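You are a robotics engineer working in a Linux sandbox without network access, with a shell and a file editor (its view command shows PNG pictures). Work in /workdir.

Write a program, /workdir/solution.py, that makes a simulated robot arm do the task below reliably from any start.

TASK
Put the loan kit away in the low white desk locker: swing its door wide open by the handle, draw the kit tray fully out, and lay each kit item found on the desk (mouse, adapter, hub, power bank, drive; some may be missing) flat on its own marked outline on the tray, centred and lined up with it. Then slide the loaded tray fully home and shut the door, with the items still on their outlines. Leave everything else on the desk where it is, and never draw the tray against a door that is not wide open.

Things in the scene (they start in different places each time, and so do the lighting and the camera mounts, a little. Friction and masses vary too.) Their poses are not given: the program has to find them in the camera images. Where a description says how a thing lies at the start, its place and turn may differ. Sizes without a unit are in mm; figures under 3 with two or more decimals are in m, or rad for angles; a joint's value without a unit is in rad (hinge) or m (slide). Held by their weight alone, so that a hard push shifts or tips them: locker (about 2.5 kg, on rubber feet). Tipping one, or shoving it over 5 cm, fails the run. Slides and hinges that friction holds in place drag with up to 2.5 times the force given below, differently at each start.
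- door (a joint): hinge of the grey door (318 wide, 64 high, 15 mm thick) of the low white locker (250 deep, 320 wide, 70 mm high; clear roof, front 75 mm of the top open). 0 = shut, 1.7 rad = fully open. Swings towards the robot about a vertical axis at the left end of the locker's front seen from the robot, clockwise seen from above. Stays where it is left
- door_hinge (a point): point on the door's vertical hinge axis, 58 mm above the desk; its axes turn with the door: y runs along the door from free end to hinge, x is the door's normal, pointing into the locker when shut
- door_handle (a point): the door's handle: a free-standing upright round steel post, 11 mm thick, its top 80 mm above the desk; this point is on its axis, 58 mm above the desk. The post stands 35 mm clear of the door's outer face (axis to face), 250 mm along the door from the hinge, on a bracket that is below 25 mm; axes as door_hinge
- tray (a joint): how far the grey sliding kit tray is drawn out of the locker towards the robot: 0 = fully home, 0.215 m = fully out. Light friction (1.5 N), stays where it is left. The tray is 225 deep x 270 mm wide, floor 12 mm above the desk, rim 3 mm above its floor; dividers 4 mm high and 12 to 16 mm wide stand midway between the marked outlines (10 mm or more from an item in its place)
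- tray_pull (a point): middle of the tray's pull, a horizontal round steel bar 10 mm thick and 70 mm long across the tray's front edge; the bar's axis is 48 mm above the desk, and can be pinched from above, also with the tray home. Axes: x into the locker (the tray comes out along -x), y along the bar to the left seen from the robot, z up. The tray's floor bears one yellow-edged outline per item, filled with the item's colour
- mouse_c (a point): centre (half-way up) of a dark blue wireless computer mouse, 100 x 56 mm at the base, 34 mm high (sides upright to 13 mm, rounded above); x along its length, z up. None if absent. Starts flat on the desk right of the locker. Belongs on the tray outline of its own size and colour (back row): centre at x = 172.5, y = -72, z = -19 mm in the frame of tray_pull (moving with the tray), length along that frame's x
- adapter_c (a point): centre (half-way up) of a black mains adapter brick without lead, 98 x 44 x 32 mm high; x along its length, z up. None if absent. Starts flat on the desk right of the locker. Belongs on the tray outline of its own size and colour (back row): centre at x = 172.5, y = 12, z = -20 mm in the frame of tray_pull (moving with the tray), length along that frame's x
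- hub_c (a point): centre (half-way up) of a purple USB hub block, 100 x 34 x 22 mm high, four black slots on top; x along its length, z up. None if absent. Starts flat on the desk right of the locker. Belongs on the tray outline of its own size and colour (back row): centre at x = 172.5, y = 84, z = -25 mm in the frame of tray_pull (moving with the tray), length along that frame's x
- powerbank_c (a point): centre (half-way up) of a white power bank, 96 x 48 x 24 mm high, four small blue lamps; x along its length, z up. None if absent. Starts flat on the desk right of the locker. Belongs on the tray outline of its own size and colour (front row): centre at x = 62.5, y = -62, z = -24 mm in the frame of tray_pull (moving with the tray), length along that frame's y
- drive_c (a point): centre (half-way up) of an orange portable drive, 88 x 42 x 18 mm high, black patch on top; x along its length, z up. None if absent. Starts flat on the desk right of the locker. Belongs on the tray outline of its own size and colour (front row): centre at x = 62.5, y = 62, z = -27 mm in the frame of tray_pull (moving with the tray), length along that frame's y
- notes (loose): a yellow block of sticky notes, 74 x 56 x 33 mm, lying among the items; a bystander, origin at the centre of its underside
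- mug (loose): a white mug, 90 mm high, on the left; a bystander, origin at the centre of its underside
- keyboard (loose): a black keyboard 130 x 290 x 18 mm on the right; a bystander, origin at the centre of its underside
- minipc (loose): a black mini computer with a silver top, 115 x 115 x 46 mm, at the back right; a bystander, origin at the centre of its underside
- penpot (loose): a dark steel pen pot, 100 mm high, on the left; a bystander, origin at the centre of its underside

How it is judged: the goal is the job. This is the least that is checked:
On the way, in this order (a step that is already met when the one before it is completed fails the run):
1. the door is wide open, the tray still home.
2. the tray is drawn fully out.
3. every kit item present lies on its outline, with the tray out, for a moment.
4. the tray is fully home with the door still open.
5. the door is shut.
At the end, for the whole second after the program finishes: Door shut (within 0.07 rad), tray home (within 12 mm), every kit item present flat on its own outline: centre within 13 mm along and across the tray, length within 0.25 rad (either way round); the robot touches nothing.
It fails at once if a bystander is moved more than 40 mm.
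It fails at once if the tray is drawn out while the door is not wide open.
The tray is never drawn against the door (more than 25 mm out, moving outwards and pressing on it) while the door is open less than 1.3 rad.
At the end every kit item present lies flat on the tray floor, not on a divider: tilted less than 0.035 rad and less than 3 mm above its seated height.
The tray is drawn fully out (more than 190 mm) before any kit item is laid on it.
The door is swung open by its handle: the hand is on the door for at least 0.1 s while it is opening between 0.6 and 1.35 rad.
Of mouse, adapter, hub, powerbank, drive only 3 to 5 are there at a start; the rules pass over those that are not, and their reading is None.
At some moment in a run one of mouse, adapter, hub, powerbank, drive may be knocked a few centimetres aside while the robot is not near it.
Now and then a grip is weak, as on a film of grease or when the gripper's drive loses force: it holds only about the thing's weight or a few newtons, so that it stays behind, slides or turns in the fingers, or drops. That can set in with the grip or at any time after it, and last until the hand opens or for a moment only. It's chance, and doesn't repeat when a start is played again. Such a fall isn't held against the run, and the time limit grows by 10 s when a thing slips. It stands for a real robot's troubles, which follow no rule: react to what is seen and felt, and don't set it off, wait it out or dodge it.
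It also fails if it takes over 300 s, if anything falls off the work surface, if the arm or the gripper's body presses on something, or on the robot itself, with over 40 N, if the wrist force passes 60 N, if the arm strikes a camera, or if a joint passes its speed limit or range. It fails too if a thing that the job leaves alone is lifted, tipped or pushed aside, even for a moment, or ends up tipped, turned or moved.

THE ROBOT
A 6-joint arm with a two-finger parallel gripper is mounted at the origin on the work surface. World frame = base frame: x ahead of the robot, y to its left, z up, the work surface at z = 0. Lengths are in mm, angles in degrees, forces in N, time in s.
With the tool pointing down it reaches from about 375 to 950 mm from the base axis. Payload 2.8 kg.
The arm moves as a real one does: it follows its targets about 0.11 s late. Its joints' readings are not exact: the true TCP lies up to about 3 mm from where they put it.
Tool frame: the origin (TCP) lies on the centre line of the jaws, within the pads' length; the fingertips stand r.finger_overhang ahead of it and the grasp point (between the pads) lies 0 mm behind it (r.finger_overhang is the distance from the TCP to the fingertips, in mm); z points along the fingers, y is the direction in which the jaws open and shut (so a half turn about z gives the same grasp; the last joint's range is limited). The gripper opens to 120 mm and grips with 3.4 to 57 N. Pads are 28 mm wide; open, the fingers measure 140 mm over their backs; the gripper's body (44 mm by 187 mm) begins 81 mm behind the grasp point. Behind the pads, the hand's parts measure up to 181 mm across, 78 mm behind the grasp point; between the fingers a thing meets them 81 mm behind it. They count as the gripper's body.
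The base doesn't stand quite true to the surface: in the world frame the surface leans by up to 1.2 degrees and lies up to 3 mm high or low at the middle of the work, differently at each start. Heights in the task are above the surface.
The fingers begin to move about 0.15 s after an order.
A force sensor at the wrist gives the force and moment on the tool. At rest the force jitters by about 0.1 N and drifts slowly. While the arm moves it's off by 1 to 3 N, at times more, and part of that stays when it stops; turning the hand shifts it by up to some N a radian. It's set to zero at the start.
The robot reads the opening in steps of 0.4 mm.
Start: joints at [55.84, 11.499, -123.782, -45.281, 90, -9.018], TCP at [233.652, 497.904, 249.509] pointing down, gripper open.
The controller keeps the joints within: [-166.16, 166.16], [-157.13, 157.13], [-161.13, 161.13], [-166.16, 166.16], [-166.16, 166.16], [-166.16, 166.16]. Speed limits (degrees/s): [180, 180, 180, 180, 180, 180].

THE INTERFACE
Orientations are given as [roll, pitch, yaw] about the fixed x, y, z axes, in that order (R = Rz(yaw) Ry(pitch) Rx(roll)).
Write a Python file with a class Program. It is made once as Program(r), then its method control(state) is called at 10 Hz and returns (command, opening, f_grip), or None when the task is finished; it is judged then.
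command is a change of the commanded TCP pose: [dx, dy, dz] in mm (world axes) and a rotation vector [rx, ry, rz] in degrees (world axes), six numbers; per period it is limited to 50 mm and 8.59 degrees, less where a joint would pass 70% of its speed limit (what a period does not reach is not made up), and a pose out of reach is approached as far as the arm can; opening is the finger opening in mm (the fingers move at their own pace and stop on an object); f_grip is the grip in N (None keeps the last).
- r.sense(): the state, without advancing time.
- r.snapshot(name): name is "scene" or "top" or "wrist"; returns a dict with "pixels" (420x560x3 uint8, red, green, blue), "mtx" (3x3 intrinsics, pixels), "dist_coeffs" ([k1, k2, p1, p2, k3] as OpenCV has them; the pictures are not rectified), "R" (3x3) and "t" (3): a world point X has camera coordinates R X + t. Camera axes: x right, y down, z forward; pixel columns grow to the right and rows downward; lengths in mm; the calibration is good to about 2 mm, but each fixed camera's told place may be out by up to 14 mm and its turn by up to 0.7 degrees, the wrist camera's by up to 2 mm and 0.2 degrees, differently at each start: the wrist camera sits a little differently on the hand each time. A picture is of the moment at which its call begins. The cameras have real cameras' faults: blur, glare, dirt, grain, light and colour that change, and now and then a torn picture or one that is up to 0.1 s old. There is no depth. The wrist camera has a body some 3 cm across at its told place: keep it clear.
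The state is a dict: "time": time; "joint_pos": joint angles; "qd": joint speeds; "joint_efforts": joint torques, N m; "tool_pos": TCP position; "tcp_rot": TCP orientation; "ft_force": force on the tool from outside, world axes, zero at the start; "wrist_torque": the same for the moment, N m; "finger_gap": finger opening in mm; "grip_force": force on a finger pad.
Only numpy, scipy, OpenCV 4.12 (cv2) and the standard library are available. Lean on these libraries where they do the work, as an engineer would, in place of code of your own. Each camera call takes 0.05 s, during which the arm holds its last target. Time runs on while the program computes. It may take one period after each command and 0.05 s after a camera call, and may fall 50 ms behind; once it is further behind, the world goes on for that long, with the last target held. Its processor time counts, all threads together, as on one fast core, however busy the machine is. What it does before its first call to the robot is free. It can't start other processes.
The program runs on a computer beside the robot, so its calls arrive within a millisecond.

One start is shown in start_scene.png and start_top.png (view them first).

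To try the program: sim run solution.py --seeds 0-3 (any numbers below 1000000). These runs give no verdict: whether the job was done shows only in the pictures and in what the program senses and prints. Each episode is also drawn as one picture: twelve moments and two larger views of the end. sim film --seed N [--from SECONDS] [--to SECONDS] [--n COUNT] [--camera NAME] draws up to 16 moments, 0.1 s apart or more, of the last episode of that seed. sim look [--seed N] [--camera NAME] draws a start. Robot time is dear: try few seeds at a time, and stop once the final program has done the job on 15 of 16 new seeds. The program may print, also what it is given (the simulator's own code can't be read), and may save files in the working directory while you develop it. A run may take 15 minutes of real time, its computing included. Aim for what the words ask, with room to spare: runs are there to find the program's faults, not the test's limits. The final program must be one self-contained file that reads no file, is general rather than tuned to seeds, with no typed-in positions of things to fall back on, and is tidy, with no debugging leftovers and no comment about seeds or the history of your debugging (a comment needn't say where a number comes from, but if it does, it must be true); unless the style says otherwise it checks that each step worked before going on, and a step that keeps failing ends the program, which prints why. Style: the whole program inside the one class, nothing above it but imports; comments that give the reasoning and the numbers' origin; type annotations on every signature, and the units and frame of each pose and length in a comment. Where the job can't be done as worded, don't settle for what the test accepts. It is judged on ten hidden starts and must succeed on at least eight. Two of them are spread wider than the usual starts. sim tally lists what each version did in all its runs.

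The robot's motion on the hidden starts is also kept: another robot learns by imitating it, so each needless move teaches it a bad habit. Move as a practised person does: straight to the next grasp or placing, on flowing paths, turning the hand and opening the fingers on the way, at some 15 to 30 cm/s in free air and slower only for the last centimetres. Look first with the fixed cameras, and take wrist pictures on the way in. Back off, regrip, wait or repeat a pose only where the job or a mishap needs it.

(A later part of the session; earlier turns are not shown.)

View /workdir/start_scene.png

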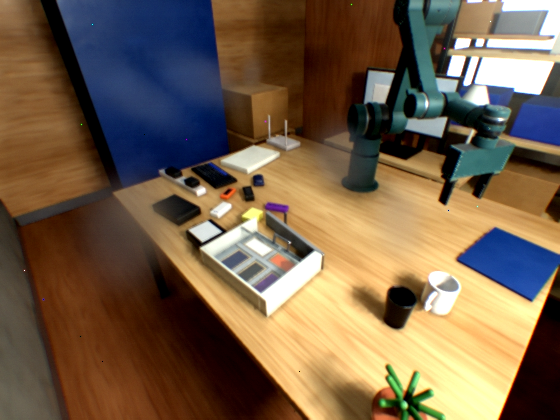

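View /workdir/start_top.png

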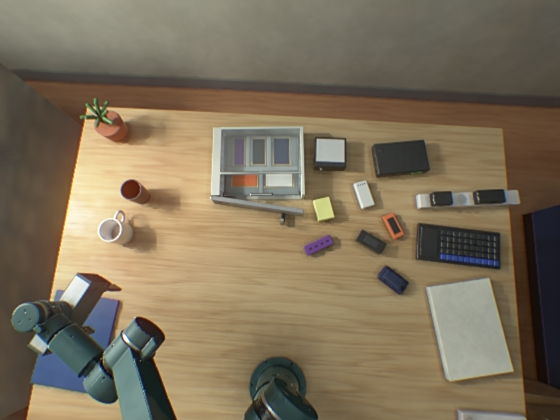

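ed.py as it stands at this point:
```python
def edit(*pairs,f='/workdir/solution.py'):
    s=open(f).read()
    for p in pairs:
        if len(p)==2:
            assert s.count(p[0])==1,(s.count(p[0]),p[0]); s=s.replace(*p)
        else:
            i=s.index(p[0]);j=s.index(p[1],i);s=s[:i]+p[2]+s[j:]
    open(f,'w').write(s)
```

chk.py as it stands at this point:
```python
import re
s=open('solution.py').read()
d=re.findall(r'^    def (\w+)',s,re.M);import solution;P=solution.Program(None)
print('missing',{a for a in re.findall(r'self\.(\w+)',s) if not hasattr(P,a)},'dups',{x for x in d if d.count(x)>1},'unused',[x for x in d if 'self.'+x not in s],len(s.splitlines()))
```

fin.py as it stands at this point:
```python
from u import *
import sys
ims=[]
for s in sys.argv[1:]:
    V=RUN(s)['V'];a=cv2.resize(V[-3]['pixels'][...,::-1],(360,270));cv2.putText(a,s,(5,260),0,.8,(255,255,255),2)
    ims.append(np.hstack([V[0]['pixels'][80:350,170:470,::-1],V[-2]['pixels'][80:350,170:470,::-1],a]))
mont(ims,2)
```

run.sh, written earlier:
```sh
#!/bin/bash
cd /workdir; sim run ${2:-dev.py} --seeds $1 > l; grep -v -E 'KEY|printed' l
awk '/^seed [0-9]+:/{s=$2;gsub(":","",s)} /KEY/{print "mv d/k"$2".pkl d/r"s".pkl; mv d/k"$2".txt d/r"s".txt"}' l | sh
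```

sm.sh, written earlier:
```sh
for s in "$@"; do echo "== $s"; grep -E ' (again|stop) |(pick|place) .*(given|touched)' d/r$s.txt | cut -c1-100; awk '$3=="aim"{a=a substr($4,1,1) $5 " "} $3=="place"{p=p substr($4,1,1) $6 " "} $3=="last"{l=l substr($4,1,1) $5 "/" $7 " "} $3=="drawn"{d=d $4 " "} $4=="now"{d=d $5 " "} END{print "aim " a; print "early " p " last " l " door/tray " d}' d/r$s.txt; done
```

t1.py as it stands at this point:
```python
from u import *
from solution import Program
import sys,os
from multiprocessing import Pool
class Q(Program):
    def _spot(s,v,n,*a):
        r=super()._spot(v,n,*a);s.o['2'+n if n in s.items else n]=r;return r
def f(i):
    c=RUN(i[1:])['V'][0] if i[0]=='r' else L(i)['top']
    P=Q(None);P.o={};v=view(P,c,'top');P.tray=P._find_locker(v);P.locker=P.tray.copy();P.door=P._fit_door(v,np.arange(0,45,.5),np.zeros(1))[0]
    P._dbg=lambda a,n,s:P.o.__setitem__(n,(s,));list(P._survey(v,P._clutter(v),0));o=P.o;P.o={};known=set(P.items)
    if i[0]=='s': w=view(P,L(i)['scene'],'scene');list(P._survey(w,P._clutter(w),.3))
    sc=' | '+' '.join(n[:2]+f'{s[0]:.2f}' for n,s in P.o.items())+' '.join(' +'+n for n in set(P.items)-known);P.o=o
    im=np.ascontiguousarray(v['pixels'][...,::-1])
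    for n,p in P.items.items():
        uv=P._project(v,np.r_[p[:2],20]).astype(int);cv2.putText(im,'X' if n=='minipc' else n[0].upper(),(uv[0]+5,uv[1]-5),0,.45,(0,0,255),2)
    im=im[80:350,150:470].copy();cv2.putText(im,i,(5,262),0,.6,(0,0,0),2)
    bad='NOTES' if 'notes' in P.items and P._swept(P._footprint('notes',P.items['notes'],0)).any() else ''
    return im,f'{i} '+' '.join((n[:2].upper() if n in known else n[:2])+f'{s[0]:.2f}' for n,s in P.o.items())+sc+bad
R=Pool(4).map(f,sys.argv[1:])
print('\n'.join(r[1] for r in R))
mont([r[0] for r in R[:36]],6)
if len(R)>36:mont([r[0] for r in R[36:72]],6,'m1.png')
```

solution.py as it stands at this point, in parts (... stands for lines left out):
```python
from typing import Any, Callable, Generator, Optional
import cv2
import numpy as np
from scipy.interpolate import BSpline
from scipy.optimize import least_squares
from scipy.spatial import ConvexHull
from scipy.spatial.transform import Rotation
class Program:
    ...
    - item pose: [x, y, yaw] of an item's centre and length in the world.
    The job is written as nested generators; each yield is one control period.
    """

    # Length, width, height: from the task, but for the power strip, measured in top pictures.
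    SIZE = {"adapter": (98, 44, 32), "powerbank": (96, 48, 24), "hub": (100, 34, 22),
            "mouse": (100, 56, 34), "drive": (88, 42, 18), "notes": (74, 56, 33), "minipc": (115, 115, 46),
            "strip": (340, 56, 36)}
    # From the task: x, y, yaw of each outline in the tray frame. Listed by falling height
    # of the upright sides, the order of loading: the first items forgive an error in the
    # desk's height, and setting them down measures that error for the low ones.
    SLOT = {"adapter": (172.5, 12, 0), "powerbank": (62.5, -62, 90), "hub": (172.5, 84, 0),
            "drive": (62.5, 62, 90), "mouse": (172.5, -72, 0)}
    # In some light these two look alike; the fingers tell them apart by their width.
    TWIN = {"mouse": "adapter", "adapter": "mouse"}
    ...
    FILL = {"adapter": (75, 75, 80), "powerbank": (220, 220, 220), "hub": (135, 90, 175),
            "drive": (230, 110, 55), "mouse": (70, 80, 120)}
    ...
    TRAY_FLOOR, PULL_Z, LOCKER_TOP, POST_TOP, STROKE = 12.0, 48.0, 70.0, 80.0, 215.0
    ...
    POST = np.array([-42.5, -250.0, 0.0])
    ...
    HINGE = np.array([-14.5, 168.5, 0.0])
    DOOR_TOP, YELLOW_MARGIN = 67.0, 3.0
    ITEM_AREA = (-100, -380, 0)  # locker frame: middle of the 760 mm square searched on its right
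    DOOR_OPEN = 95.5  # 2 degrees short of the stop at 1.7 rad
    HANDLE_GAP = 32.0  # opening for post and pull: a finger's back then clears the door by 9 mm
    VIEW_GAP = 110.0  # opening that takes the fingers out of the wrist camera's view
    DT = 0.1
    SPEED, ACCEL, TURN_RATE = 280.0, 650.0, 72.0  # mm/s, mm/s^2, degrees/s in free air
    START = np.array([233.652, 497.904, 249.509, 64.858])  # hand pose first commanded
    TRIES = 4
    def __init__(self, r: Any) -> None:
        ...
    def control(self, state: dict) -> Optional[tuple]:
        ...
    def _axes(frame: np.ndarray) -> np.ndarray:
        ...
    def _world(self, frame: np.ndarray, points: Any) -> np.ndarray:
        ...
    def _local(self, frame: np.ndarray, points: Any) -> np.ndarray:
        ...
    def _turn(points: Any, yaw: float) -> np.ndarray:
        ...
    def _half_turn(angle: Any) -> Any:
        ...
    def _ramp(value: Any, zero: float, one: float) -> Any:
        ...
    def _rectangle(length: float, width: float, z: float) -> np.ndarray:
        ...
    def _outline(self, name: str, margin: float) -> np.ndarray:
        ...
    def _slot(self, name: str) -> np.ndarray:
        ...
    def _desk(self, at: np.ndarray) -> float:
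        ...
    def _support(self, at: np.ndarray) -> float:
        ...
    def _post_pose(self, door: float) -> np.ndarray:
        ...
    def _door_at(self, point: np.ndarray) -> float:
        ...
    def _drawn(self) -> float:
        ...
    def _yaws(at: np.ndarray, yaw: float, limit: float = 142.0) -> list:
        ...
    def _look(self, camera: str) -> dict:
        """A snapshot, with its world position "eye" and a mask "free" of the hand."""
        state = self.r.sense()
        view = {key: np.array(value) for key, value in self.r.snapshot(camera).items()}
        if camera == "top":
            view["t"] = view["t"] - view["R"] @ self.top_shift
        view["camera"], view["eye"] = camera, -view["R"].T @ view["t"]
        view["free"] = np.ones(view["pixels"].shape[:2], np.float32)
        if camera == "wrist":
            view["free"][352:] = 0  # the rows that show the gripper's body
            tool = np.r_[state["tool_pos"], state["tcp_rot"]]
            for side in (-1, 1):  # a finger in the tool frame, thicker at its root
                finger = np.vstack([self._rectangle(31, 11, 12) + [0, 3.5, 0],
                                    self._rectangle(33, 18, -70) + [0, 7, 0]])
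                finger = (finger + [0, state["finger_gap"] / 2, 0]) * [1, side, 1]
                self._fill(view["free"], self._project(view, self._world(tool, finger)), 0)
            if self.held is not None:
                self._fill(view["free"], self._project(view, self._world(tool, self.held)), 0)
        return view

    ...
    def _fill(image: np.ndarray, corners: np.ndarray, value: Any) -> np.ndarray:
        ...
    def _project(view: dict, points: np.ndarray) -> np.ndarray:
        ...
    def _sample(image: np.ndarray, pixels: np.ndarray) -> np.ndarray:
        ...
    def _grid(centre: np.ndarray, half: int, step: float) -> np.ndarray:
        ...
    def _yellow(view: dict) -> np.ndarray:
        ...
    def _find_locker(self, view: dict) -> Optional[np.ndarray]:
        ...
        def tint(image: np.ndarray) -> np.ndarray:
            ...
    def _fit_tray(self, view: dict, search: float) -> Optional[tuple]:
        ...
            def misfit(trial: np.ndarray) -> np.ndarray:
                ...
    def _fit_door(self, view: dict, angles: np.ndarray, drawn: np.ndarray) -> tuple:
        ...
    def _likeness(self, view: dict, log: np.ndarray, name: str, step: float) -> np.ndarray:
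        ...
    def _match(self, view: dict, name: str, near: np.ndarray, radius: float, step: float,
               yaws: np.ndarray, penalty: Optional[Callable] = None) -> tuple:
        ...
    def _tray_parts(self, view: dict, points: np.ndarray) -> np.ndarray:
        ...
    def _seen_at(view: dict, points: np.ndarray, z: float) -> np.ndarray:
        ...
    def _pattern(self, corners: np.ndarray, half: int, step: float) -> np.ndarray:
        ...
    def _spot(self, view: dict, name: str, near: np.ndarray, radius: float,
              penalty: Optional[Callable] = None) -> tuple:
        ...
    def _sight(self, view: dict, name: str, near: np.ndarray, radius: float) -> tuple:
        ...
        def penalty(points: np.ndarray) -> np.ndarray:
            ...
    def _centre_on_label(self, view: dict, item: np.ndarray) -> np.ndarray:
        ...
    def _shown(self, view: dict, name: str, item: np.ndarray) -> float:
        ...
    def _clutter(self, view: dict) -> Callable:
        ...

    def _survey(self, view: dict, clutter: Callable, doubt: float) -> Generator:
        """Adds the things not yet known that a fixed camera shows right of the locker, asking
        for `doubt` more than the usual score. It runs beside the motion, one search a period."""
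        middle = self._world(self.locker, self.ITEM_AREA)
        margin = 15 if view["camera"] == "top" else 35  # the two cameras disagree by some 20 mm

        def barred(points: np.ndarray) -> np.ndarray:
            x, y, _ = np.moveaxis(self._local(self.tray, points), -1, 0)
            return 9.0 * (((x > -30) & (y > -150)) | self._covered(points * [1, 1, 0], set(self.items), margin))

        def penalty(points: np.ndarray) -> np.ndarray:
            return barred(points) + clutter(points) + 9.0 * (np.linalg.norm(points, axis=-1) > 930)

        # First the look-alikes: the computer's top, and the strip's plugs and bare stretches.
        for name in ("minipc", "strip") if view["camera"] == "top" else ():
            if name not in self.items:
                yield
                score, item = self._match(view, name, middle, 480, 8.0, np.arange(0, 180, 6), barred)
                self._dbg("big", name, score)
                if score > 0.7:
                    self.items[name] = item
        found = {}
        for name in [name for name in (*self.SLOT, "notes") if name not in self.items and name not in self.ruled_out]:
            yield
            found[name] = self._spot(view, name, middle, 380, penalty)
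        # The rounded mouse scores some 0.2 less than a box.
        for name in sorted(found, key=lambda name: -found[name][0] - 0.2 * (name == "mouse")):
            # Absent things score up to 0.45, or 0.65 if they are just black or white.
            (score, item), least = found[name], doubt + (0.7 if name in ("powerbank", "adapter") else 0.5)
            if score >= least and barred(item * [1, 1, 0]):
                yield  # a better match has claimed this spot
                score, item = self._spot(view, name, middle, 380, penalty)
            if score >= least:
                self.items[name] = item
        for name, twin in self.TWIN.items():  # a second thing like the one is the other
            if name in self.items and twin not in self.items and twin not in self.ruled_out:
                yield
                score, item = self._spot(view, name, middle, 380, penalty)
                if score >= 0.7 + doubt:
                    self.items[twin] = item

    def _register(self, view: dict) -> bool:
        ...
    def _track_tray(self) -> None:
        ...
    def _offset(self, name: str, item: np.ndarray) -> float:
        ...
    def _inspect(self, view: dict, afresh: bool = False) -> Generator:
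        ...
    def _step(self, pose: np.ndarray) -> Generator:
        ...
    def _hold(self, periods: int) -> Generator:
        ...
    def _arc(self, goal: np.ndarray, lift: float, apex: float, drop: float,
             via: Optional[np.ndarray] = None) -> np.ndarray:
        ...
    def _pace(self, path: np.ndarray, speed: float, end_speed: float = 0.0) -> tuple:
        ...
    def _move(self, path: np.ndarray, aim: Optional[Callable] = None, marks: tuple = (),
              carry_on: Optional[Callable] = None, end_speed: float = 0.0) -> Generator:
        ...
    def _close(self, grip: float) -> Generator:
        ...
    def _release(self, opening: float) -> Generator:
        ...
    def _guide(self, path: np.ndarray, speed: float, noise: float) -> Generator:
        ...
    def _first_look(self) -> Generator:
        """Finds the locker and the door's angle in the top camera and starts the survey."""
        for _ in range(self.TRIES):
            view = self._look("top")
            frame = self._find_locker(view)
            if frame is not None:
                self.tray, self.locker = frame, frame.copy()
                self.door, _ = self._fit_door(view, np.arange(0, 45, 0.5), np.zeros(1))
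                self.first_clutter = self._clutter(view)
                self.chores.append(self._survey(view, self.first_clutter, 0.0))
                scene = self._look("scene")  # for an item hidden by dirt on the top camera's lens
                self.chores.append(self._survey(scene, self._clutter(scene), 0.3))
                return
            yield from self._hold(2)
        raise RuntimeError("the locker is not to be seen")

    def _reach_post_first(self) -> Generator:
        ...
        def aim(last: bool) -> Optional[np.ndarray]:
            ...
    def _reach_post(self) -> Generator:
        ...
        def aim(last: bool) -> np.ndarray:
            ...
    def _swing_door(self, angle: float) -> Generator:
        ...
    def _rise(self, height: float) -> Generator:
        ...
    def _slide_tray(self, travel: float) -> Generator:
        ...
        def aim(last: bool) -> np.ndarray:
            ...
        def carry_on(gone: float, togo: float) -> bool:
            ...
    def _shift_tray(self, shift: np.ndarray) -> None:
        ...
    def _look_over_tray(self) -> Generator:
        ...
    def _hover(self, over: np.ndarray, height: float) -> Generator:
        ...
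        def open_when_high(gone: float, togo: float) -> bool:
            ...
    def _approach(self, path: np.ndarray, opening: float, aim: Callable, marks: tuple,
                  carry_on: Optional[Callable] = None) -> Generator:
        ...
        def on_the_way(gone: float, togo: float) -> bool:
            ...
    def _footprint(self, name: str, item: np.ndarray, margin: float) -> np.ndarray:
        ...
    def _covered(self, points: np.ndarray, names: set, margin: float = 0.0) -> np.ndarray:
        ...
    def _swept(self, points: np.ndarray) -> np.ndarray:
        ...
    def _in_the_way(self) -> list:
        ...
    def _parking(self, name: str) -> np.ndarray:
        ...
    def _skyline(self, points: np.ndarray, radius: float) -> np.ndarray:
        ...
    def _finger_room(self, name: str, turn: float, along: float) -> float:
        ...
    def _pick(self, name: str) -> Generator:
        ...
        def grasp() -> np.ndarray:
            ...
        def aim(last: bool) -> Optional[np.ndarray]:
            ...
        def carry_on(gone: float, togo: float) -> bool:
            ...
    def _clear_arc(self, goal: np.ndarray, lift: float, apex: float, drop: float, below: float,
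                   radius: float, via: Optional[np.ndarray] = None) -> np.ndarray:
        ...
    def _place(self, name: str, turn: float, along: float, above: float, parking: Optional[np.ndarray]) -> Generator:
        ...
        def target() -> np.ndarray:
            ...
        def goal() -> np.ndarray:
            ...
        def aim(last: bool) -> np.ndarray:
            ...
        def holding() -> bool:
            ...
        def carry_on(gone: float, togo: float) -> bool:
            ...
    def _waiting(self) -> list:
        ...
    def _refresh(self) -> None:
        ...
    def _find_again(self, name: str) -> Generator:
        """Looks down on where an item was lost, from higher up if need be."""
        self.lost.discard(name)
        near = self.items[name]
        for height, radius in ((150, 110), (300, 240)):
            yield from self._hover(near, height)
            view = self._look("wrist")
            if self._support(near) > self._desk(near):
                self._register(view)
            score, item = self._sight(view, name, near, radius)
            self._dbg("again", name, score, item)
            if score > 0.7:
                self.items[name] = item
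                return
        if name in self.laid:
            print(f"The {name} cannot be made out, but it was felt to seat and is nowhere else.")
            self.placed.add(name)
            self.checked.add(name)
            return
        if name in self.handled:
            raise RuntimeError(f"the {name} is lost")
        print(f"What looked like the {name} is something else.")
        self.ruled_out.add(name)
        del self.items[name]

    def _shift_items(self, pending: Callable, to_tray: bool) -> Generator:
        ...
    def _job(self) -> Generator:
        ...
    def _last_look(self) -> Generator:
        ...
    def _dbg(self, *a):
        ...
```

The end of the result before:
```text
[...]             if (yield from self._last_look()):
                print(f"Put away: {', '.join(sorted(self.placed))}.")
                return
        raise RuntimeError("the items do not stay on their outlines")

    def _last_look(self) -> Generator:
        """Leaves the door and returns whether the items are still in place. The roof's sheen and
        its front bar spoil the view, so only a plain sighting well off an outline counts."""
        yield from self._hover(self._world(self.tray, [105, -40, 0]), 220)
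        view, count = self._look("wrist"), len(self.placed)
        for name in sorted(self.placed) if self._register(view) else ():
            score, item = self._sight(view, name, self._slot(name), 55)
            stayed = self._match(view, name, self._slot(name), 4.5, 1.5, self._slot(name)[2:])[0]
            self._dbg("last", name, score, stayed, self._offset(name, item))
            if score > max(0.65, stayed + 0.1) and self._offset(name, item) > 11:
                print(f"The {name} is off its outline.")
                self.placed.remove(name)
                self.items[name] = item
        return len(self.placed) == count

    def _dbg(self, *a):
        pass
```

```bash
cd /workdir && cat > e.py <<'E'
from ed import edit
edit(('"strip": (340, 56, 36)','"strip": (370, 56, 36)'),
('''        view["camera"], view["eye"] = camera, -view["R"].T @ view["t"]
''','''        view["camera"], view["eye"], view["shift"] = camera, -view["R"].T @ view["t"], self.top_shift.copy()
'''),
('''        def barred(points: np.ndarray) -> np.ndarray:
            x, y, _ = np.moveaxis(self._local(self.tray, points), -1, 0)
            return 9.0 * (((x > -30) & (y > -150)) | self._covered(points * [1, 1, 0], set(self.items), margin))
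''','''        def corrected(points: np.ndarray) -> np.ndarray:
            return points + self.top_shift - view["shift"]  # the camera's error is learnt meanwhile

        def barred(points: np.ndarray) -> np.ndarray:
            points = corrected(points) * [1, 1, 0]
            x, y, _ = np.moveaxis(self._local(self.tray, points), -1, 0)
            return 9.0 * (((x > -30) & (y > -150)) | self._covered(points, set(self.items), margin))
'''),
('''                if score > 0.7:
                    self.items[name] = item
        found''','''                if score > 0.7:
                    self.items[name] = corrected(item)
        found'''),
('''            # Absent things score up to 0.45, or 0.65 if they are just black or white.
            (score, item), least = found[name], doubt + (0.7 if name in ("powerbank", "adapter") else 0.5)''',
'''            # Absent things score up to 0.45, or 0.65 if they are just white.
            (score, item), least = found[name], doubt + {"powerbank": 0.7, "adapter": 0.55}.get(name, 0.5)'''),
('''            if score >= least:
                self.items[name] = item''','''            if score >= least:
                self.items[name] = corrected(item)'''),
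('self.items[twin] = item\n','self.items[twin] = corrected(item)\n'),
('''                self.chores.append(self._survey(scene, self._clutter(scene), 0.3))''',
'''                clutter = self._clutter(scene)
                self.chores.append(self._survey(scene, lambda at: clutter(at) + 2 * self.first_clutter(at), 0.3))'''))
edit(("list(P._survey(w,P._clutter(w),.3))","c1,c2=P._clutter(w),P._clutter(v);list(P._survey(w,lambda a:c1(a)+2*c2(a),.3))"),f='t1.py')
E
python3 e.py; grep -n "def view" -A12 u.py; export OPENBLAS_NUM_THREADS=1; python3 t1.py $(for i in $(seq 0 87); do echo s$i; done) r22
```

```text
30:def view(P,c,name):
31-    P.r=Fake(c,c.get('st'));return P._look(name)
32-def drawitem(P,v,im,n,p,s,k=1):
33-    l,w,h=P.SIZE[n];h=15 if n=='mouse' else h
34-    uv=(P._project(v,P._turn(P._rectangle(l,w,h),p[2])+[p[0],p[1],P._support(p)])+.5)*k-.5
35-    cv2.polylines(im,[np.int32(uv*16)],True,(0,255,0),1,cv2.LINE_AA,4);cv2.putText(im,f'{n[:2]}{s:.2f}',tuple(np.int32(uv.max(0)).tolist()),0,.45,(0,0,255))
36-def RUN(s):
37-    d=L(f'r{s}')
38-    for v in d['V']: v['pixels']=cv2.imdecode(v['pixels'],1)
39-    return d
40-def restore(c):
41-    from solution import Program
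42-    P=Program(None)
s0 MI1.21 ST1.18 ad0.16 po0.39 HU1.19 DR1.03 MO1.11 NO1.33 2m0.18 | ad0.34 po0.20 2m0.17
s1 MI1.11 ST1.12 AD1.24 PO1.23 HU1.23 DR0.99 MO1.09 NO1.23 | 
s2 MI1.18 ST1.18 ad0.17 PO1.26 HU1.22 DR0.99 MO1.06 NO1.31 2m0.20 | ad0.37 2m0.19
s3 MI1.30 ST1.27 ad0.52 PO1.35 HU1.26 DR1.09 MO1.12 NO1.46 2m0.21 | ad0.12 2m0.16
s4 MI1.24 ST1.21 AD1.18 PO1.34 HU1.23 dr0.40 MO1.08 NO1.34 | dr0.18
s5 MI1.12 ST1.17 AD1.17 po0.43 hu0.31 DR1.02 MO1.11 NO1.27 | po0.42 hu0.24
s6 MI1.22 ST1.22 AD1.29 PO1.31 HU1.27 DR0.82 mo0.31 NO1.27 2a0.18 | mo0.23 2a0.26
s7 MI1.26 ST1.17 AD1.25 PO1.36 HU1.23 dr0.41 mo0.30 NO1.33 2a0.22 | dr0.18 mo0.16 2a0.33
s8 MI1.16 ST1.23 ad0.45 PO1.42 HU1.18 DR1.01 MO1.12 NO1.30 2m0.22 | ad0.37 2m0.12
s9 MI1.17 ST1.15 AD1.09 PO1.27 HU1.18 DR0.71 MO1.05 NO1.18 | 
s10 MI1.26 ST1.19 ad0.54 PO1.32 hu0.30 DR0.97 MO1.08 NO1.35 2m0.22 | ad0.16 hu0.27 2m0.25
s11 MI1.25 ST1.19 AD1.22 PO1.18 HU1.20 DR0.73 MO0.74 NO0.70 | 
s12 MI1.09 ST1.17 AD1.23 PO1.38 hu0.33 dr0.40 MO0.95 NO1.41 | hu0.21 dr0.22
s13 MI1.15 ST1.18 AD1.18 PO1.28 HU1.15 DR0.96 mo0.30 NO1.36 2a0.14 | mo0.17 2a0.13
s14 MI1.13 ST1.22 AD1.24 PO1.30 HU1.20 dr0.36 MO1.13 NO1.25 | dr0.35
s15 MI1.26 ST1.16 AD1.25 PO1.34 hu0.35 dr0.41 MO1.10 NO1.40 | hu0.14 dr0.19
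s16 MI1.20 ST1.18 ad0.52 PO1.37 hu0.21 DR0.97 MO1.09 NO1.32 2m0.14 | ad0.44 hu0.25 2m0.71
s17 MI1.30 ST1.12 ad0.54 PO1.37 HU1.25 dr0.40 MO1.04 NO1.31 2m0.16 | ad0.24 dr0.16 2m0.20
s18 MI1.16 ST1.16 AD1.20 PO1.29 HU1.23 DR0.88 MO1.05 NO1.22 | 
s19 MI1.25 ST1.21 ad0.14 po0.39 HU1.20 DR0.98 MO1.05 NO1.29 2m0.19 | ad0.50 po0.34 2m0.24
s20 MI1.25 ST1.28 AD1.05 PO1.19 hu0.25 DR0.87 mo0.35 NO1.33 2a0.26 | hu0.19 mo0.49 2a0.65
s21 MI1.27 ST1.20 AD1.19 PO1.41 HU1.17 DR1.00 MO1.18 NO1.26 | 
s22 MI1.28 ST1.14 AD0.61 PO1.25 HU1.02 DR0.87 MO1.14 NO1.32 | 
s23 MI1.18 ST1.22 ad0.23 PO1.39 HU1.22 DR0.96 MO1.05 NO1.36 2m0.19 | ad0.29 2m0.24
s24 MI1.30 ST1.17 AD1.21 po0.46 HU1.21 DR1.00 MO1.09 NO1.30 | po0.25
s25 MI1.25 ST1.16 ad0.19 PO1.18 HU1.23 DR1.10 MO1.04 NO1.32 2m0.20 | ad0.19 2m0.16
s26 MI1.32 ST1.17 AD1.18 PO1.28 HU1.22 DR0.92 MO1.12 NO1.38 | 
s27 MI1.28 ST1.22 AD1.20 PO1.35 HU1.24 DR0.98 MO1.12 NO1.36 | 
s28 MI1.35 ST1.22 AD1.20 PO1.35 hu0.26 DR0.92 mo0.25 NO1.38 2a0.19 | hu0.20 mo0.23 2a0.18
s29 MI1.23 ST1.24 AD1.22 PO1.36 hu0.31 DR1.00 mo0.32 NO1.32 2a0.23 | hu0.16 mo0.17 2a0.21
s30 MI1.17 ST1.23 AD1.26 PO1.27 HU1.21 DR0.95 mo0.32 NO1.40 2a0.28 | mo0.19 2a0.29
s31 MI1.24 ST1.25 AD1.21 po0.38 HU1.21 DR0.95 MO1.09 NO1.39 | po0.22
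s32 MI1.07 ST1.23 ad0.37 PO1.36 HU1.20 DR0.96 MO1.01 NO1.27 2m0.15 | ad0.32 2m0.42
s33 MI1.35 ST1.26 AD1.25 PO1.29 HU1.23 DR1.02 MO1.03 NO1.33 | 
s34 MI1.26 ST1.26 ad0.17 PO1.29 HU1.24 DR0.91 MO1.04 NO1.34 2m0.18 | ad0.18 2m0.21
s35 MI1.18 ST1.17 AD1.28 PO1.28 HU1.19 dr0.39 mo0.35 NO1.32 2a0.29 | dr0.30 mo0.27 2a0.18
s36 MI1.11 ST1.21 AD1.23 PO1.33 HU1.22 DR1.00 MO1.04 NO1.37 | 
s37 MI1.27 ST1.24 AD1.28 PO1.31 HU1.19 DR1.02 MO1.05 NO1.25 | 
s38 MI1.18 ST1.18 AD1.26 PO1.35 HU1.25 DR0.95 MO1.07 NO1.37 | 
s39 MI0.72 ST1.24 AD1.09 PO1.04 HU1.23 dr0.27 mo0.23 NO1.31 2a0.44 | dr0.40 mo1.14 +mouse
s40 MI1.35 ST1.26 AD1.17 po0.45 HU1.24 dr0.32 MO1.10 NO1.29 | po0.44 dr0.25
s41 MI1.13 ST1.27 AD1.26 PO1.28 hu0.29 DR0.97 MO1.10 NO1.28 | hu0.29
s42 MI1.20 ST1.21 ad0.53 PO1.30 hu0.27 DR0.92 MO1.06 NO1.32 2m0.23 | ad0.35 hu0.27 2m0.25
s43 MI1.34 ST1.19 AD1.23 PO1.33 HU1.22 DR0.82 MO1.15 NO1.31 | 
s44 MI1.23 ST1.19 AD1.25 PO1.31 hu0.35 DR0.85 MO1.08 NO1.33 | hu0.19
s45 MI1.36 ST1.15 ad0.48 PO1.29 hu0.31 DR0.95 MO1.16 NO1.34 2m0.15 | ad0.44 hu0.24 2m0.31
s46 MI1.23 ST1.28 AD1.19 PO1.32 HU1.25 dr0.46 MO1.10 NO1.38 | dr0.22
s47 MI1.24 ST1.28 ad0.13 PO1.29 hu0.31 DR0.99 MO1.04 NO1.29 2m0.14 | ad0.14 hu0.28 2m0.17
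s48 MI1.22 ST1.25 AD1.12 PO1.38 HU1.19 DR0.94 mo0.39 NO1.38 2a0.18 | mo0.14 2a0.16
s49 MI1.12 ST1.14 AD1.16 PO1.41 hu0.31 DR1.01 mo0.36 NO1.30 2a0.20 | hu0.26 mo0.19 2a0.47
s50 MI1.23 ST1.16 AD1.27 PO1.31 HU1.19 dr0.42 mo0.29 NO1.33 2a0.25 | dr0.29 mo0.33 2a0.40
s51 MI1.32 ST1.23 ad0.51 po0.39 HU1.22 DR0.91 MO1.11 NO1.33 2m0.18 | ad0.16 po0.60 2m0.27
s52 MI1.22 ST1.20 AD1.23 PO1.30 HU1.23 DR0.94 MO1.06 NO1.27 | 
s53 MI1.22 ST1.29 AD1.26 PO1.39 HU1.21 DR0.92 MO1.17 NO1.34 | 
s54 MI1.18 ST1.26 AD1.10 PO1.34 hu0.28 DR0.94 MO1.13 NO1.18 | hu0.24
s55 MI1.16 ST1.24 AD1.19 po0.36 HU1.17 DR1.01 MO1.09 NO1.33 | po0.32
s56 MI1.09 ST1.20 AD1.14 PO1.28 hu0.35 DR0.84 MO1.11 NO1.19 | hu0.22
s57 MI1.18 ST1.19 AD1.22 PO1.36 HU1.14 DR0.95 MO1.09 NO1.38 | 
s58 MI1.18 ST1.15 AD1.18 PO1.21 HU1.24 DR1.13 MO0.99 NO1.31 | 
s59 MI1.08 ST1.19 AD1.16 PO1.41 HU1.17 dr0.41 MO1.10 NO1.36 | dr0.28
s60 MI1.20 ST1.22 AD1.24 PO1.43 HU1.23 DR0.99 MO0.98 NO1.35 | 
s61 MI1.10 ST1.16 AD1.25 PO1.41 hu0.28 DR0.98 mo0.37 NO1.35 2a0.34 | hu0.17 mo0.24 2a0.30
s62 MI1.28 ST1.18 AD1.17 PO1.33 HU1.15 DR0.90 MO1.12 NO1.35 | 
s63 MI1.28 ST1.22 AD1.18 PO1.25 HU1.23 DR0.77 MO1.06 NO1.22 | 
s64 MI0.76 ST1.18 AD1.18 PO1.29 HU1.19 dr0.36 MO1.09 NO1.26 | dr0.18
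s65 MI1.21 ST1.12 AD1.12 PO1.36 HU1.17 DR0.79 MO1.02 NO1.37 | 
s66 MI1.19 ST1.12 AD1.20 PO1.30 hu0.30 DR1.03 mo0.32 NO1.37 2a0.24 | hu0.26 mo0.20 2a0.31
s67 MI1.24 ST1.22 AD1.24 PO1.27 hu0.33 DR0.98 mo0.29 NO1.38 2a0.14 | hu0.13 mo0.19 2a0.17
s68 MI0.91 ST1.29 ad0.27 PO1.29 HU1.23 dr0.37 MO1.13 NO1.39 2m0.17 | ad0.47 dr0.44 2m0.41
s69 MI1.13 ST1.18 AD1.17 po0.36 HU1.16 DR0.97 MO0.99 NO1.30 | po0.22
s70 MI1.29 ST1.18 AD1.21 PO1.22 HU1.20 DR0.94 MO1.10 NO1.27 | 
s71 MI1.23 ST1.23 AD1.20 po0.40 hu0.27 DR1.04 MO1.09 NO1.30 | po0.31 hu0.22
s72 MI1.02 ST1.12 AD1.19 PO1.22 HU1.12 dr0.33 mo0.25 NO1.33 2a0.39 | dr0.24 mo0.18 2a0.23
s73 MI1.21 ST1.28 AD1.20 PO1.32 HU1.19 DR0.86 MO1.06 NO1.30 | 
s74 MI1.18 ST1.16 AD1.27 po0.42 HU1.20 DR0.89 MO1.16 NO1.36 | po0.34
s75 MI1.33 ST1.14 AD1.18 PO1.27 HU1.20 DR0.94 MO1.05 NO1.30 | 
s76 MI1.22 ST1.18 AD1.16 PO1.26 HU1.17 DR0.97 MO0.77 NO1.24 | 
s77 MI1.26 ST1.27 ad0.38 PO1.26 HU1.28 DR1.02 mo0.29 NO1.30 | ad0.32 mo0.24
s78 MI1.22 ST1.17 AD1.30 po0.42 HU1.24 dr0.41 MO0.96 NO1.21 | po0.54 dr0.26
s79 MI1.30 ST1.26 AD1.25 PO1.39 hu0.32 DR0.95 mo0.32 NO1.40 2a0.16 | hu0.30 mo0.17 2a0.46
s80 MI1.23 ST1.24 AD1.13 PO1.40 HU1.23 dr0.40 MO1.12 NO1.30 | dr0.70
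s81 MI1.19 ST1.15 AD1.26 po0.38 HU1.18 dr0.37 MO1.02 NO1.28 | po0.45 dr0.31
s82 MI1.17 ST1.21 AD1.25 PO1.36 hu0.30 DR0.96 mo0.35 NO1.38 2a0.39 | hu0.24 mo0.21 2a0.50
s83 MI1.25 ST1.23 AD1.21 PO1.37 HU1.23 DR0.97 MO1.14 NO1.36 | 
s84 MI1.23 ST1.22 AD1.25 PO1.34 HU1.20 DR0.96 MO1.04 NO1.29 | 
s85 MI1.32 ST1.25 AD1.22 po0.48 HU1.19 DR0.90 MO1.15 NO1.26 | po0.31
s86 MI1.23 ST1.15 AD1.20 PO1.37 HU1.17 DR0.91 MO1.07 NO1.25 | 
s87 MI1.22 ST1.19 AD1.23 PO1.40 HU1.19 DR0.87 MO1.09 NO1.31 | 
r22 MI1.25 ST1.18 AD0.60 PO1.27 HU1.03 DR0.88 MO1.16 NO1.33 |
```

```bash
cd /workdir && python3 chk.py; ./run.sh 22 && sh sm.sh 22
```

```text
missing set() dups set() unused ['__init__', 'control'] 1304
seed 22: ran (66.82 s, 0.77 s of it while the program computed)
  peaks (forces smoothed over 0.04 s; joint_speed as a share of its limit): {'wrist_N': 15.88, 'joint_speed': 0.52}
    Put away: adapter, drive, hub, mouse, powerbank.
seed 22 drawn, picture: /workdir/pics/film_125_22.png
1 run
== 22
56.6 #48 stop 0.00 (2.80 3.58 2.38 13.24)
aim p1.58 p1.59 p1.64 p1.60 p1.57 p1.58 a1.20 a1.01 a1.38 h1.61 h1.63 h1.54 d1.24 d0.98 d1.31 m0.74 m1.04 m1.31 
early p0.68 p-1.17 a-2.86 h-2.38 d-1.21 m-0.70  last a0.84/2.58 d1.32/3.95 h1.43/1.82 m0.51/0.10 p0.99/2.80  door/tray 95.26 214.42 1.28 0.44
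```

View /workdir/pics/film_125_22.png

```bash
cd /workdir && ./run.sh 9-10 && ./run.sh 15 && ./run.sh 24 dev2.py; sh sm.sh 9 10 15 24; python3 fin.py 9 10 15 24
```

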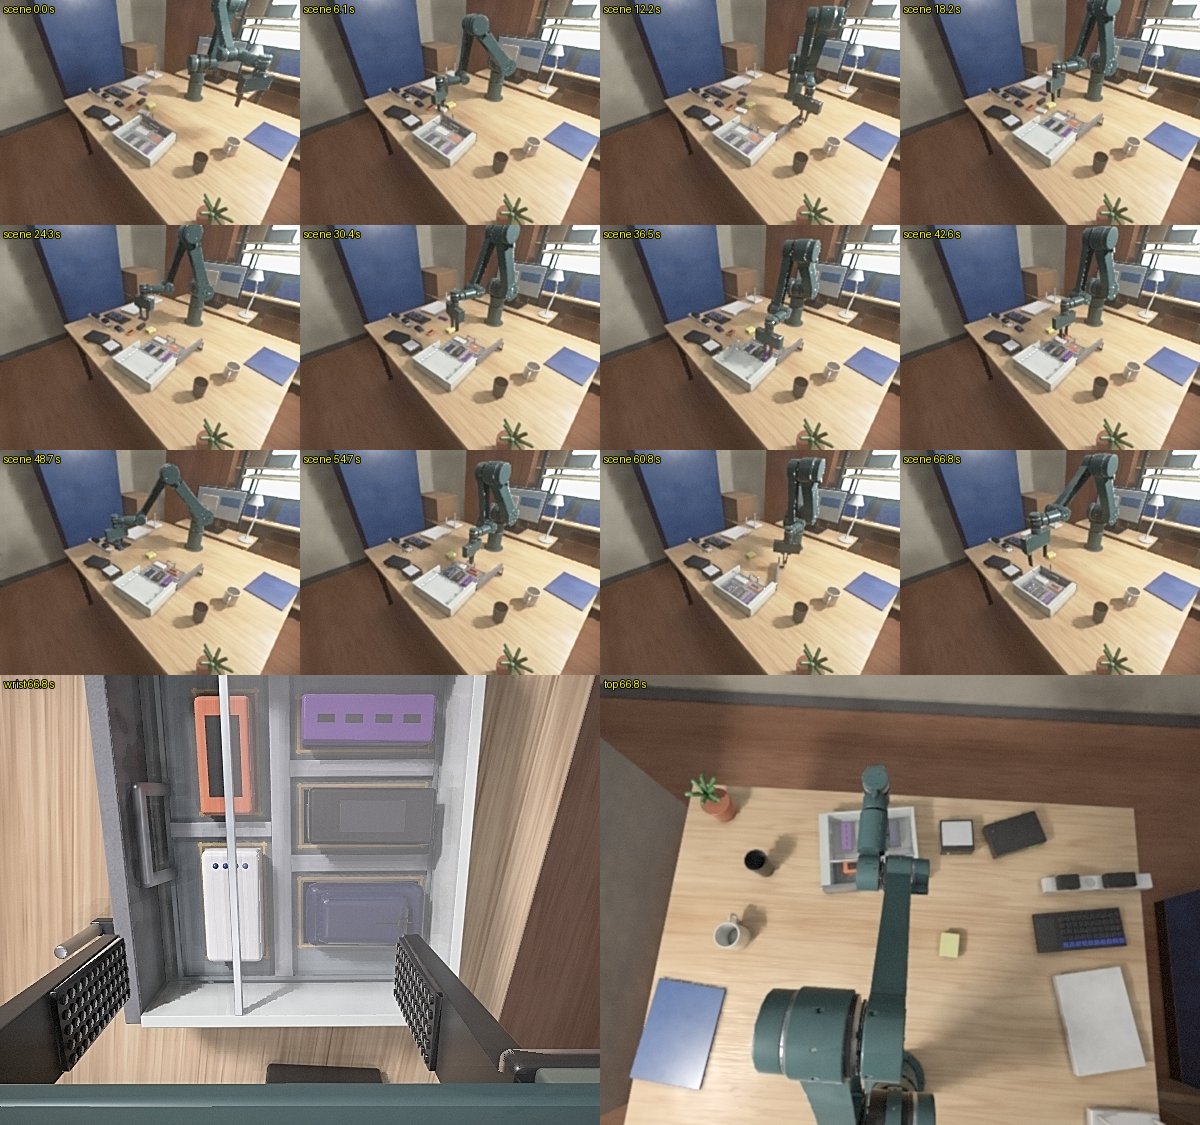

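```text
seed 9: ran (66.92 s, 0.77 s of it while the program computed)
  peaks (forces smoothed over 0.04 s; joint_speed as a share of its limit): {'wrist_N': 15.42, 'joint_speed': 0.56}
    The drive is off its outline.
    Put away: adapter, drive, hub, mouse, powerbank.
seed 10: ran (52.06 s, 1.11 s of it while the program computed)
  peaks (forces smoothed over 0.04 s; joint_speed as a share of its limit): {'wrist_N': 16.52, 'joint_speed': 0.57}
    The powerbank is off its outline.
    Put away: drive, mouse, powerbank.
seed 9 drawn, picture: /workdir/pics/film_127_9.png
seed 10 drawn, picture: /workdir/pics/film_127_10.png
2 run
seed 15: ran (81.75 s, 1.25 s of it while the program computed)
  peaks (forces smoothed over 0.04 s; joint_speed as a share of its limit): {'wrist_N': 12.99, 'joint_speed': 0.55}
    The powerbank is off its outline.
    Put away: adapter, mouse, powerbank.
seed 15 drawn, picture: /workdir/pics/film_128_15.png
1 run
seed 24: ran (69.43 s, 0.63 s of it while the program computed)
  peaks (forces smoothed over 0.04 s; joint_speed as a share of its limit): {'wrist_N': 16.24, 'joint_speed': 0.54}
    The adapter slipped from the fingers.
    The hub slipped from the fingers.
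    The adapter is off its outline.
    Put away: adapter, drive, hub, mouse.
seed 24 drawn, picture: /workdir/pics/film_129_24.png
1 run
== 9
aim a1.45 a1.48 a1.46 p0.51 p0.91 p1.56 h1.51 h1.53 h1.50 d1.06 d0.83 d1.33 m0.65 m1.07 m1.37 d1.44 d1.45 d1.44 
early a-2.61 p-2.00 h0.30 d-2.24 m4.82 d0.80  last a0.84/112.63 d1.31/2.38 h1.32/2.84 m0.31/1.09 p1.15/1.01  door/tray 94.99 214.06 0.44 0.55 
== 10
12.0 #7 stop 0.00 (1.76 2.83 2.40 8.60)
aim p1.59 p1.44 p1.60 d1.43 d1.29 d1.29 m0.86 m1.27 m1.46 p1.35 p1.38 p1.34 
early p-0.76 d0.07 m0.04 p0.51  last d1.17/2.71 m0.52/0.22 p1.11/1.49  door/tray 95.16 213.14 0.32 0.37 
== 15
18.8 #10 stop 0.00 (2.86 4.22 5.88 7.78)
aim m1.31 m1.41 m1.45 m1.46 m1.41 m1.48 a0.45 a0.91 a1.54 p0.41 p0.97 p1.47 p1.10 p1.06 p0.96 
early m0.20 m-0.73 a-0.62 p-0.97 p-0.08  last a0.86/2.80 m0.43/2.29 p1.08/11.35 a0.83/2.83 m0.42/2.29 p1.14/1.31  door/tray 95.56 212.96 0.60 0.35 94.99 213.35 0.42 0.54 
== 24
15.6 #11 stop DROP
15.7 #11 stop DROP
16.3 #11 place adapter given up 65.04 [-0.6  1.6 -0.3] [  7.6 -12.2   0.5] 0.37
17.7 #12 again adapter 1.50 [ 624.9 -174.5   15. ]
27.4 #21 stop DROP
27.5 #21 stop DROP
27.6 #21 stop DROP
28.2 #21 place hub given up 64.72 [0.5 0.8 0.2] [  2.  -12.1   4.7] 0.37
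29.8 #22 again hub 1.55 [492.6  24.9  15. ]
aim a1.21 a1.19 a1.36 a1.51 a1.52 a1.51 h0.96 h0.67 h1.37 h1.57 h1.59 h1.54 d1.07 d0.45 d1.24 m1.34 m1.49 m1.45 a1.19 a1.18 a1.16 
early aup a-0.64 hup h-0.69 d-0.67 m-0.25 a0.14  last a0.82/4.41 d0.68/4.49 h1.28/3.60 m0.32/2.03  door/tray 95.16 214.42 -0.17 0.39
```

View /workdir/m.png

```bash
cd /workdir && tail -42 d/r9.txt | cut -c1-170; echo; grep -E "check|last|place|drawn|door now" d/r15.txt | cut -c1-140
```

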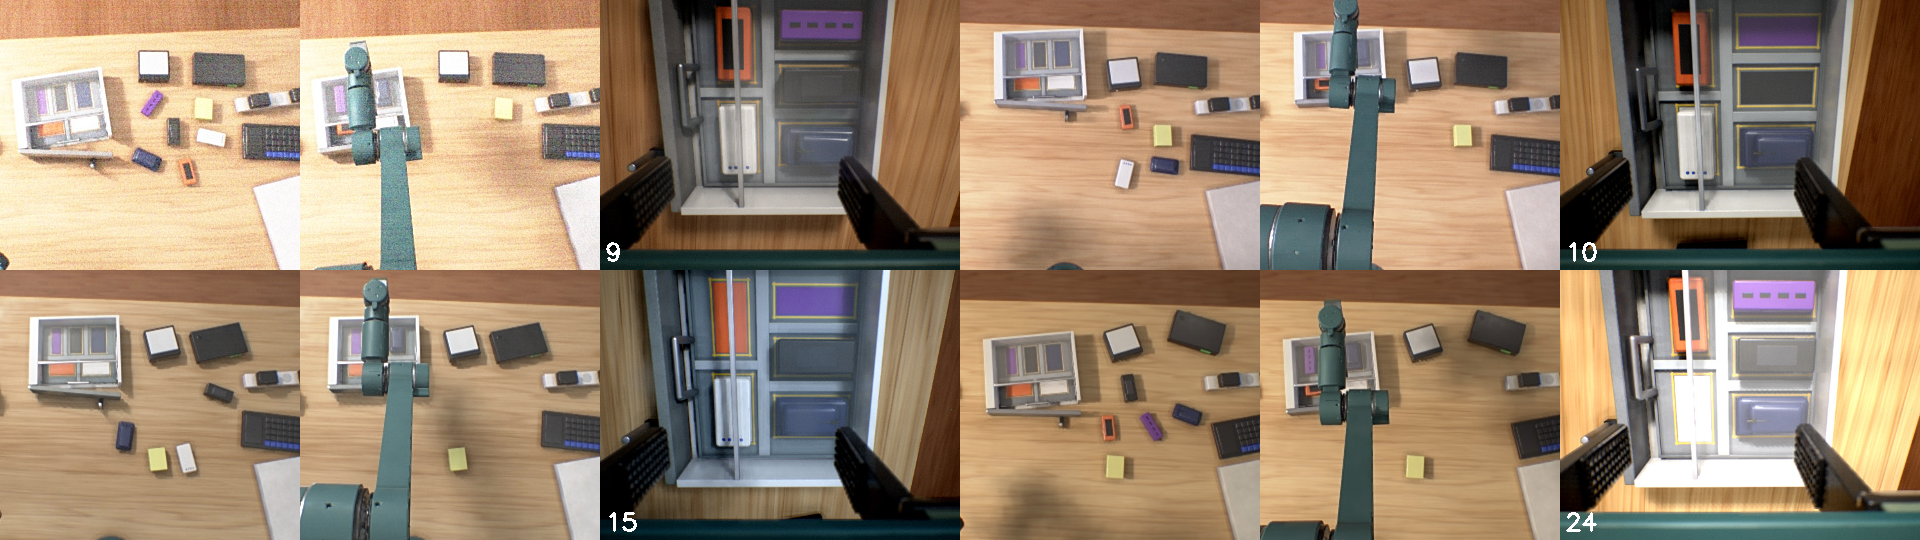

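```text
43.1 #38 aim mouse 1.37 [ 461.9 -119.2   63. ] 1.00 False
43.8 #38 pick mouse done 0 0 76.00 [0.3 0.  0. ]
44.1 #38 closed 55.78 24.95 [0.  0.2 0.4] [0.2 0.1 0.3]
45.6 #40 track [-0.6 -2.  -0.1] [-0.   0.   0.4] 35
46.3 #40 forces -0.93 (-0.89 7.95)
46.3 #40 place mouse done 4.82 [-2.  -0.2  8. ] [ 2.1 -1.1  3.3] 55.78
48.0 #42 check 7.50 powerbank 1.46 [-0.2 -1.5  1.4]
48.2 #43 check 7.50 drive 0.94 [ 16.5  22.  -16.6]
48.3 #43 check 7.50 adapter 1.20 [1.3 1.3 0. ]
48.4 #43 check 7.50 mouse 1.11 [ 2.5 -0.3 -1.6]
48.5 #43 check 7.50 hub 1.03 [-1.5  0.2 -1.6]
48.9 #45 aim drive 1.44 [342.8 214.6  99. ] 1.00 True
49.1 #46 aim drive 1.45 [342.8 214.6  99. ] 1.00 True
49.3 #47 aim drive 1.44 [344.3 214.6  96. ] 1.00 True
50.1 #47 pick drive done 0 0 62.00 [-1.5 -0.4 -0.1]
50.4 #47 closed 41.84 24.91 [ 3.6  1.4 -1.8] [1.5 0.6 1.1]
51.1 #49 track [1.  0.5 2.5] [-0.1 -0.   0.2] 53
52.1 #49 forces -0.71 (-1.51 -1.29 -0.47 0.75)
52.1 #49 place drive done 0.80 [-1.3  0.2  0.8] [0.1 0.3 1.3] 41.84
53.5 #51 check 7.50 drive 1.26 [ 0.   0.  -1.6]
53.6 #52 check 7.50 powerbank 0.98 [-0.3 -2.5  1.4]
53.7 #52 check 7.50 adapter 1.19 [0.2 2.2 1.4]
53.9 #53 check 7.50 hub 0.96 [-1.6 -0.3 -1.6]
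54.0 #53 check 7.50 mouse 0.67 [ 4.  -0.5  1.4]
54.1 #54 track [-1.2  1.3  1.4] [0.  0.  0.1] 34
54.3 #54 check 7.50 powerbank 1.34 [ 1.8 -5.8  1.4]
54.4 #54 check 7.50 drive 1.46 [ 0.9 -1.1 -1.6]
54.5 #54 check 7.50 adapter 1.26 [-1.1  1.8  1.4]
54.6 #54 check 7.50 mouse 0.86 [ 1.5 -0.2 -1.6]
55.1 #54 bar [-2.1 -0.6  1. ] [ 0.9 -0.1  0.4]
57.0 #54 guide [ 0.  -0.5 -0.6  0. ] 1.68 7.54 9.54
57.0 #54 drawn 0.44 [-2.2 -5.6 -9.5]
58.8 #55 door (94.99 94.99)
59.0 #56 door (94.99 94.99 94.99)
60.1 #56 post [ 0.5 -0.  -0.2] [1.5 1.2 0.9]
63.0 #56 guide [ 1.5 -2.   2.   0. ] 0.54 3.37 10.64
63.0 #56 door now 0.55 [ -1.7  -2.2 -12.4]
65.1 #57 last adapter 0.84 0.77 112.63
65.1 #57 last drive 1.31 1.32 2.38
65.1 #57 last hub 1.32 1.35 2.84
65.1 #57 last mouse 0.31 0.31 1.09
65.1 #57 last powerbank 1.15 1.17 1.01

7.7 #7 place mouse done 0.20 [-1.3  0.4  4. ] [ 0.4 -0.5  1.7] 55.78
13.5 #9 door now 95.56 [ 6.4 -1.4  3.5]
18.9 #10 drawn 212.96 [ 8.4  5.6 -0.5]
24.3 #15 place mouse done -0.73 [-1.5 -0.4  4.5] [0.7 0.1 1.8] 55.78
25.4 #17 check 7.50 mouse 1.38 [-1.   5.6 -1.9]
31.8 #22 place adapter done -0.62 [-1.4  0.1  4.8] [0.8 0.1 1.9] 44.04
32.9 #24 check 7.50 adapter 1.27 [1.8 2.8 1.1]
33.0 #24 check 7.50 mouse 0.89 [ 0.2  2.5 -1.9]
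38.5 #29 place powerbank done -0.97 [-1.1  0.1  2.3] [0.4 0.1 1.5] 47.71
40.0 #31 check 7.50 powerbank 0.65 [ 1.5 -0.1  1.1]
40.1 #32 check 7.50 mouse 0.84 [0.1 1.  1.1]
40.2 #32 check 7.50 adapter 1.30 [ 1.9  2.5 -1.9]
40.6 #33 check 7.50 powerbank 1.09 [-12.8  -9.4   1.1]
40.7 #34 check 7.50 adapter 0.75 [-0.3  2.6 -1.9]
43.5 #34 drawn 0.60 [-1.9 -5.9 -3.3]
49.9 #36 door now 0.35 [-1.9 -5.1 -3.7]
52.0 #37 last adapter 0.86 0.85 2.80
52.0 #37 last mouse 0.43 0.44 2.29
52.0 #37 last powerbank 1.08 0.73 11.35
57.2 #39 door now 94.99 [ 5.8 -1.7  2.6]
62.7 #40 drawn 213.35 [ 5.9  4.8 -4.2]
66.8 #46 place powerbank done -0.08 [-1.3 -0.5  1.8] [0.  0.  1.4] 48.08
68.3 #48 check 7.50 powerbank 1.04 [ 1.4 -1.6 -1.9]
68.4 #49 check 7.50 mouse 1.24 [0.5 5.5 1.1]
68.7 #50 check 7.50 adapter 0.54 [1.9 3.  1.1]
68.9 #50 check 7.50 powerbank 1.43 [ 1.2 -4.1 -1.9]
69.0 #51 check 7.50 adapter 0.53 [-0.2  2.3  0. ]
69.1 #51 check 7.50 mouse 1.00 [-2.4  7.2  1.1]
71.8 #51 drawn 0.42 [-1.7 -7.2 -4.4]
78.0 #53 door now 0.54 [-1.6 -6.8 -1.5]
80.1 #54 last adapter 0.83 0.82 2.83
80.1 #54 last mouse 0.42 0.44 2.29
80.1 #54 last powerbank 1.14 1.14 1.31
```

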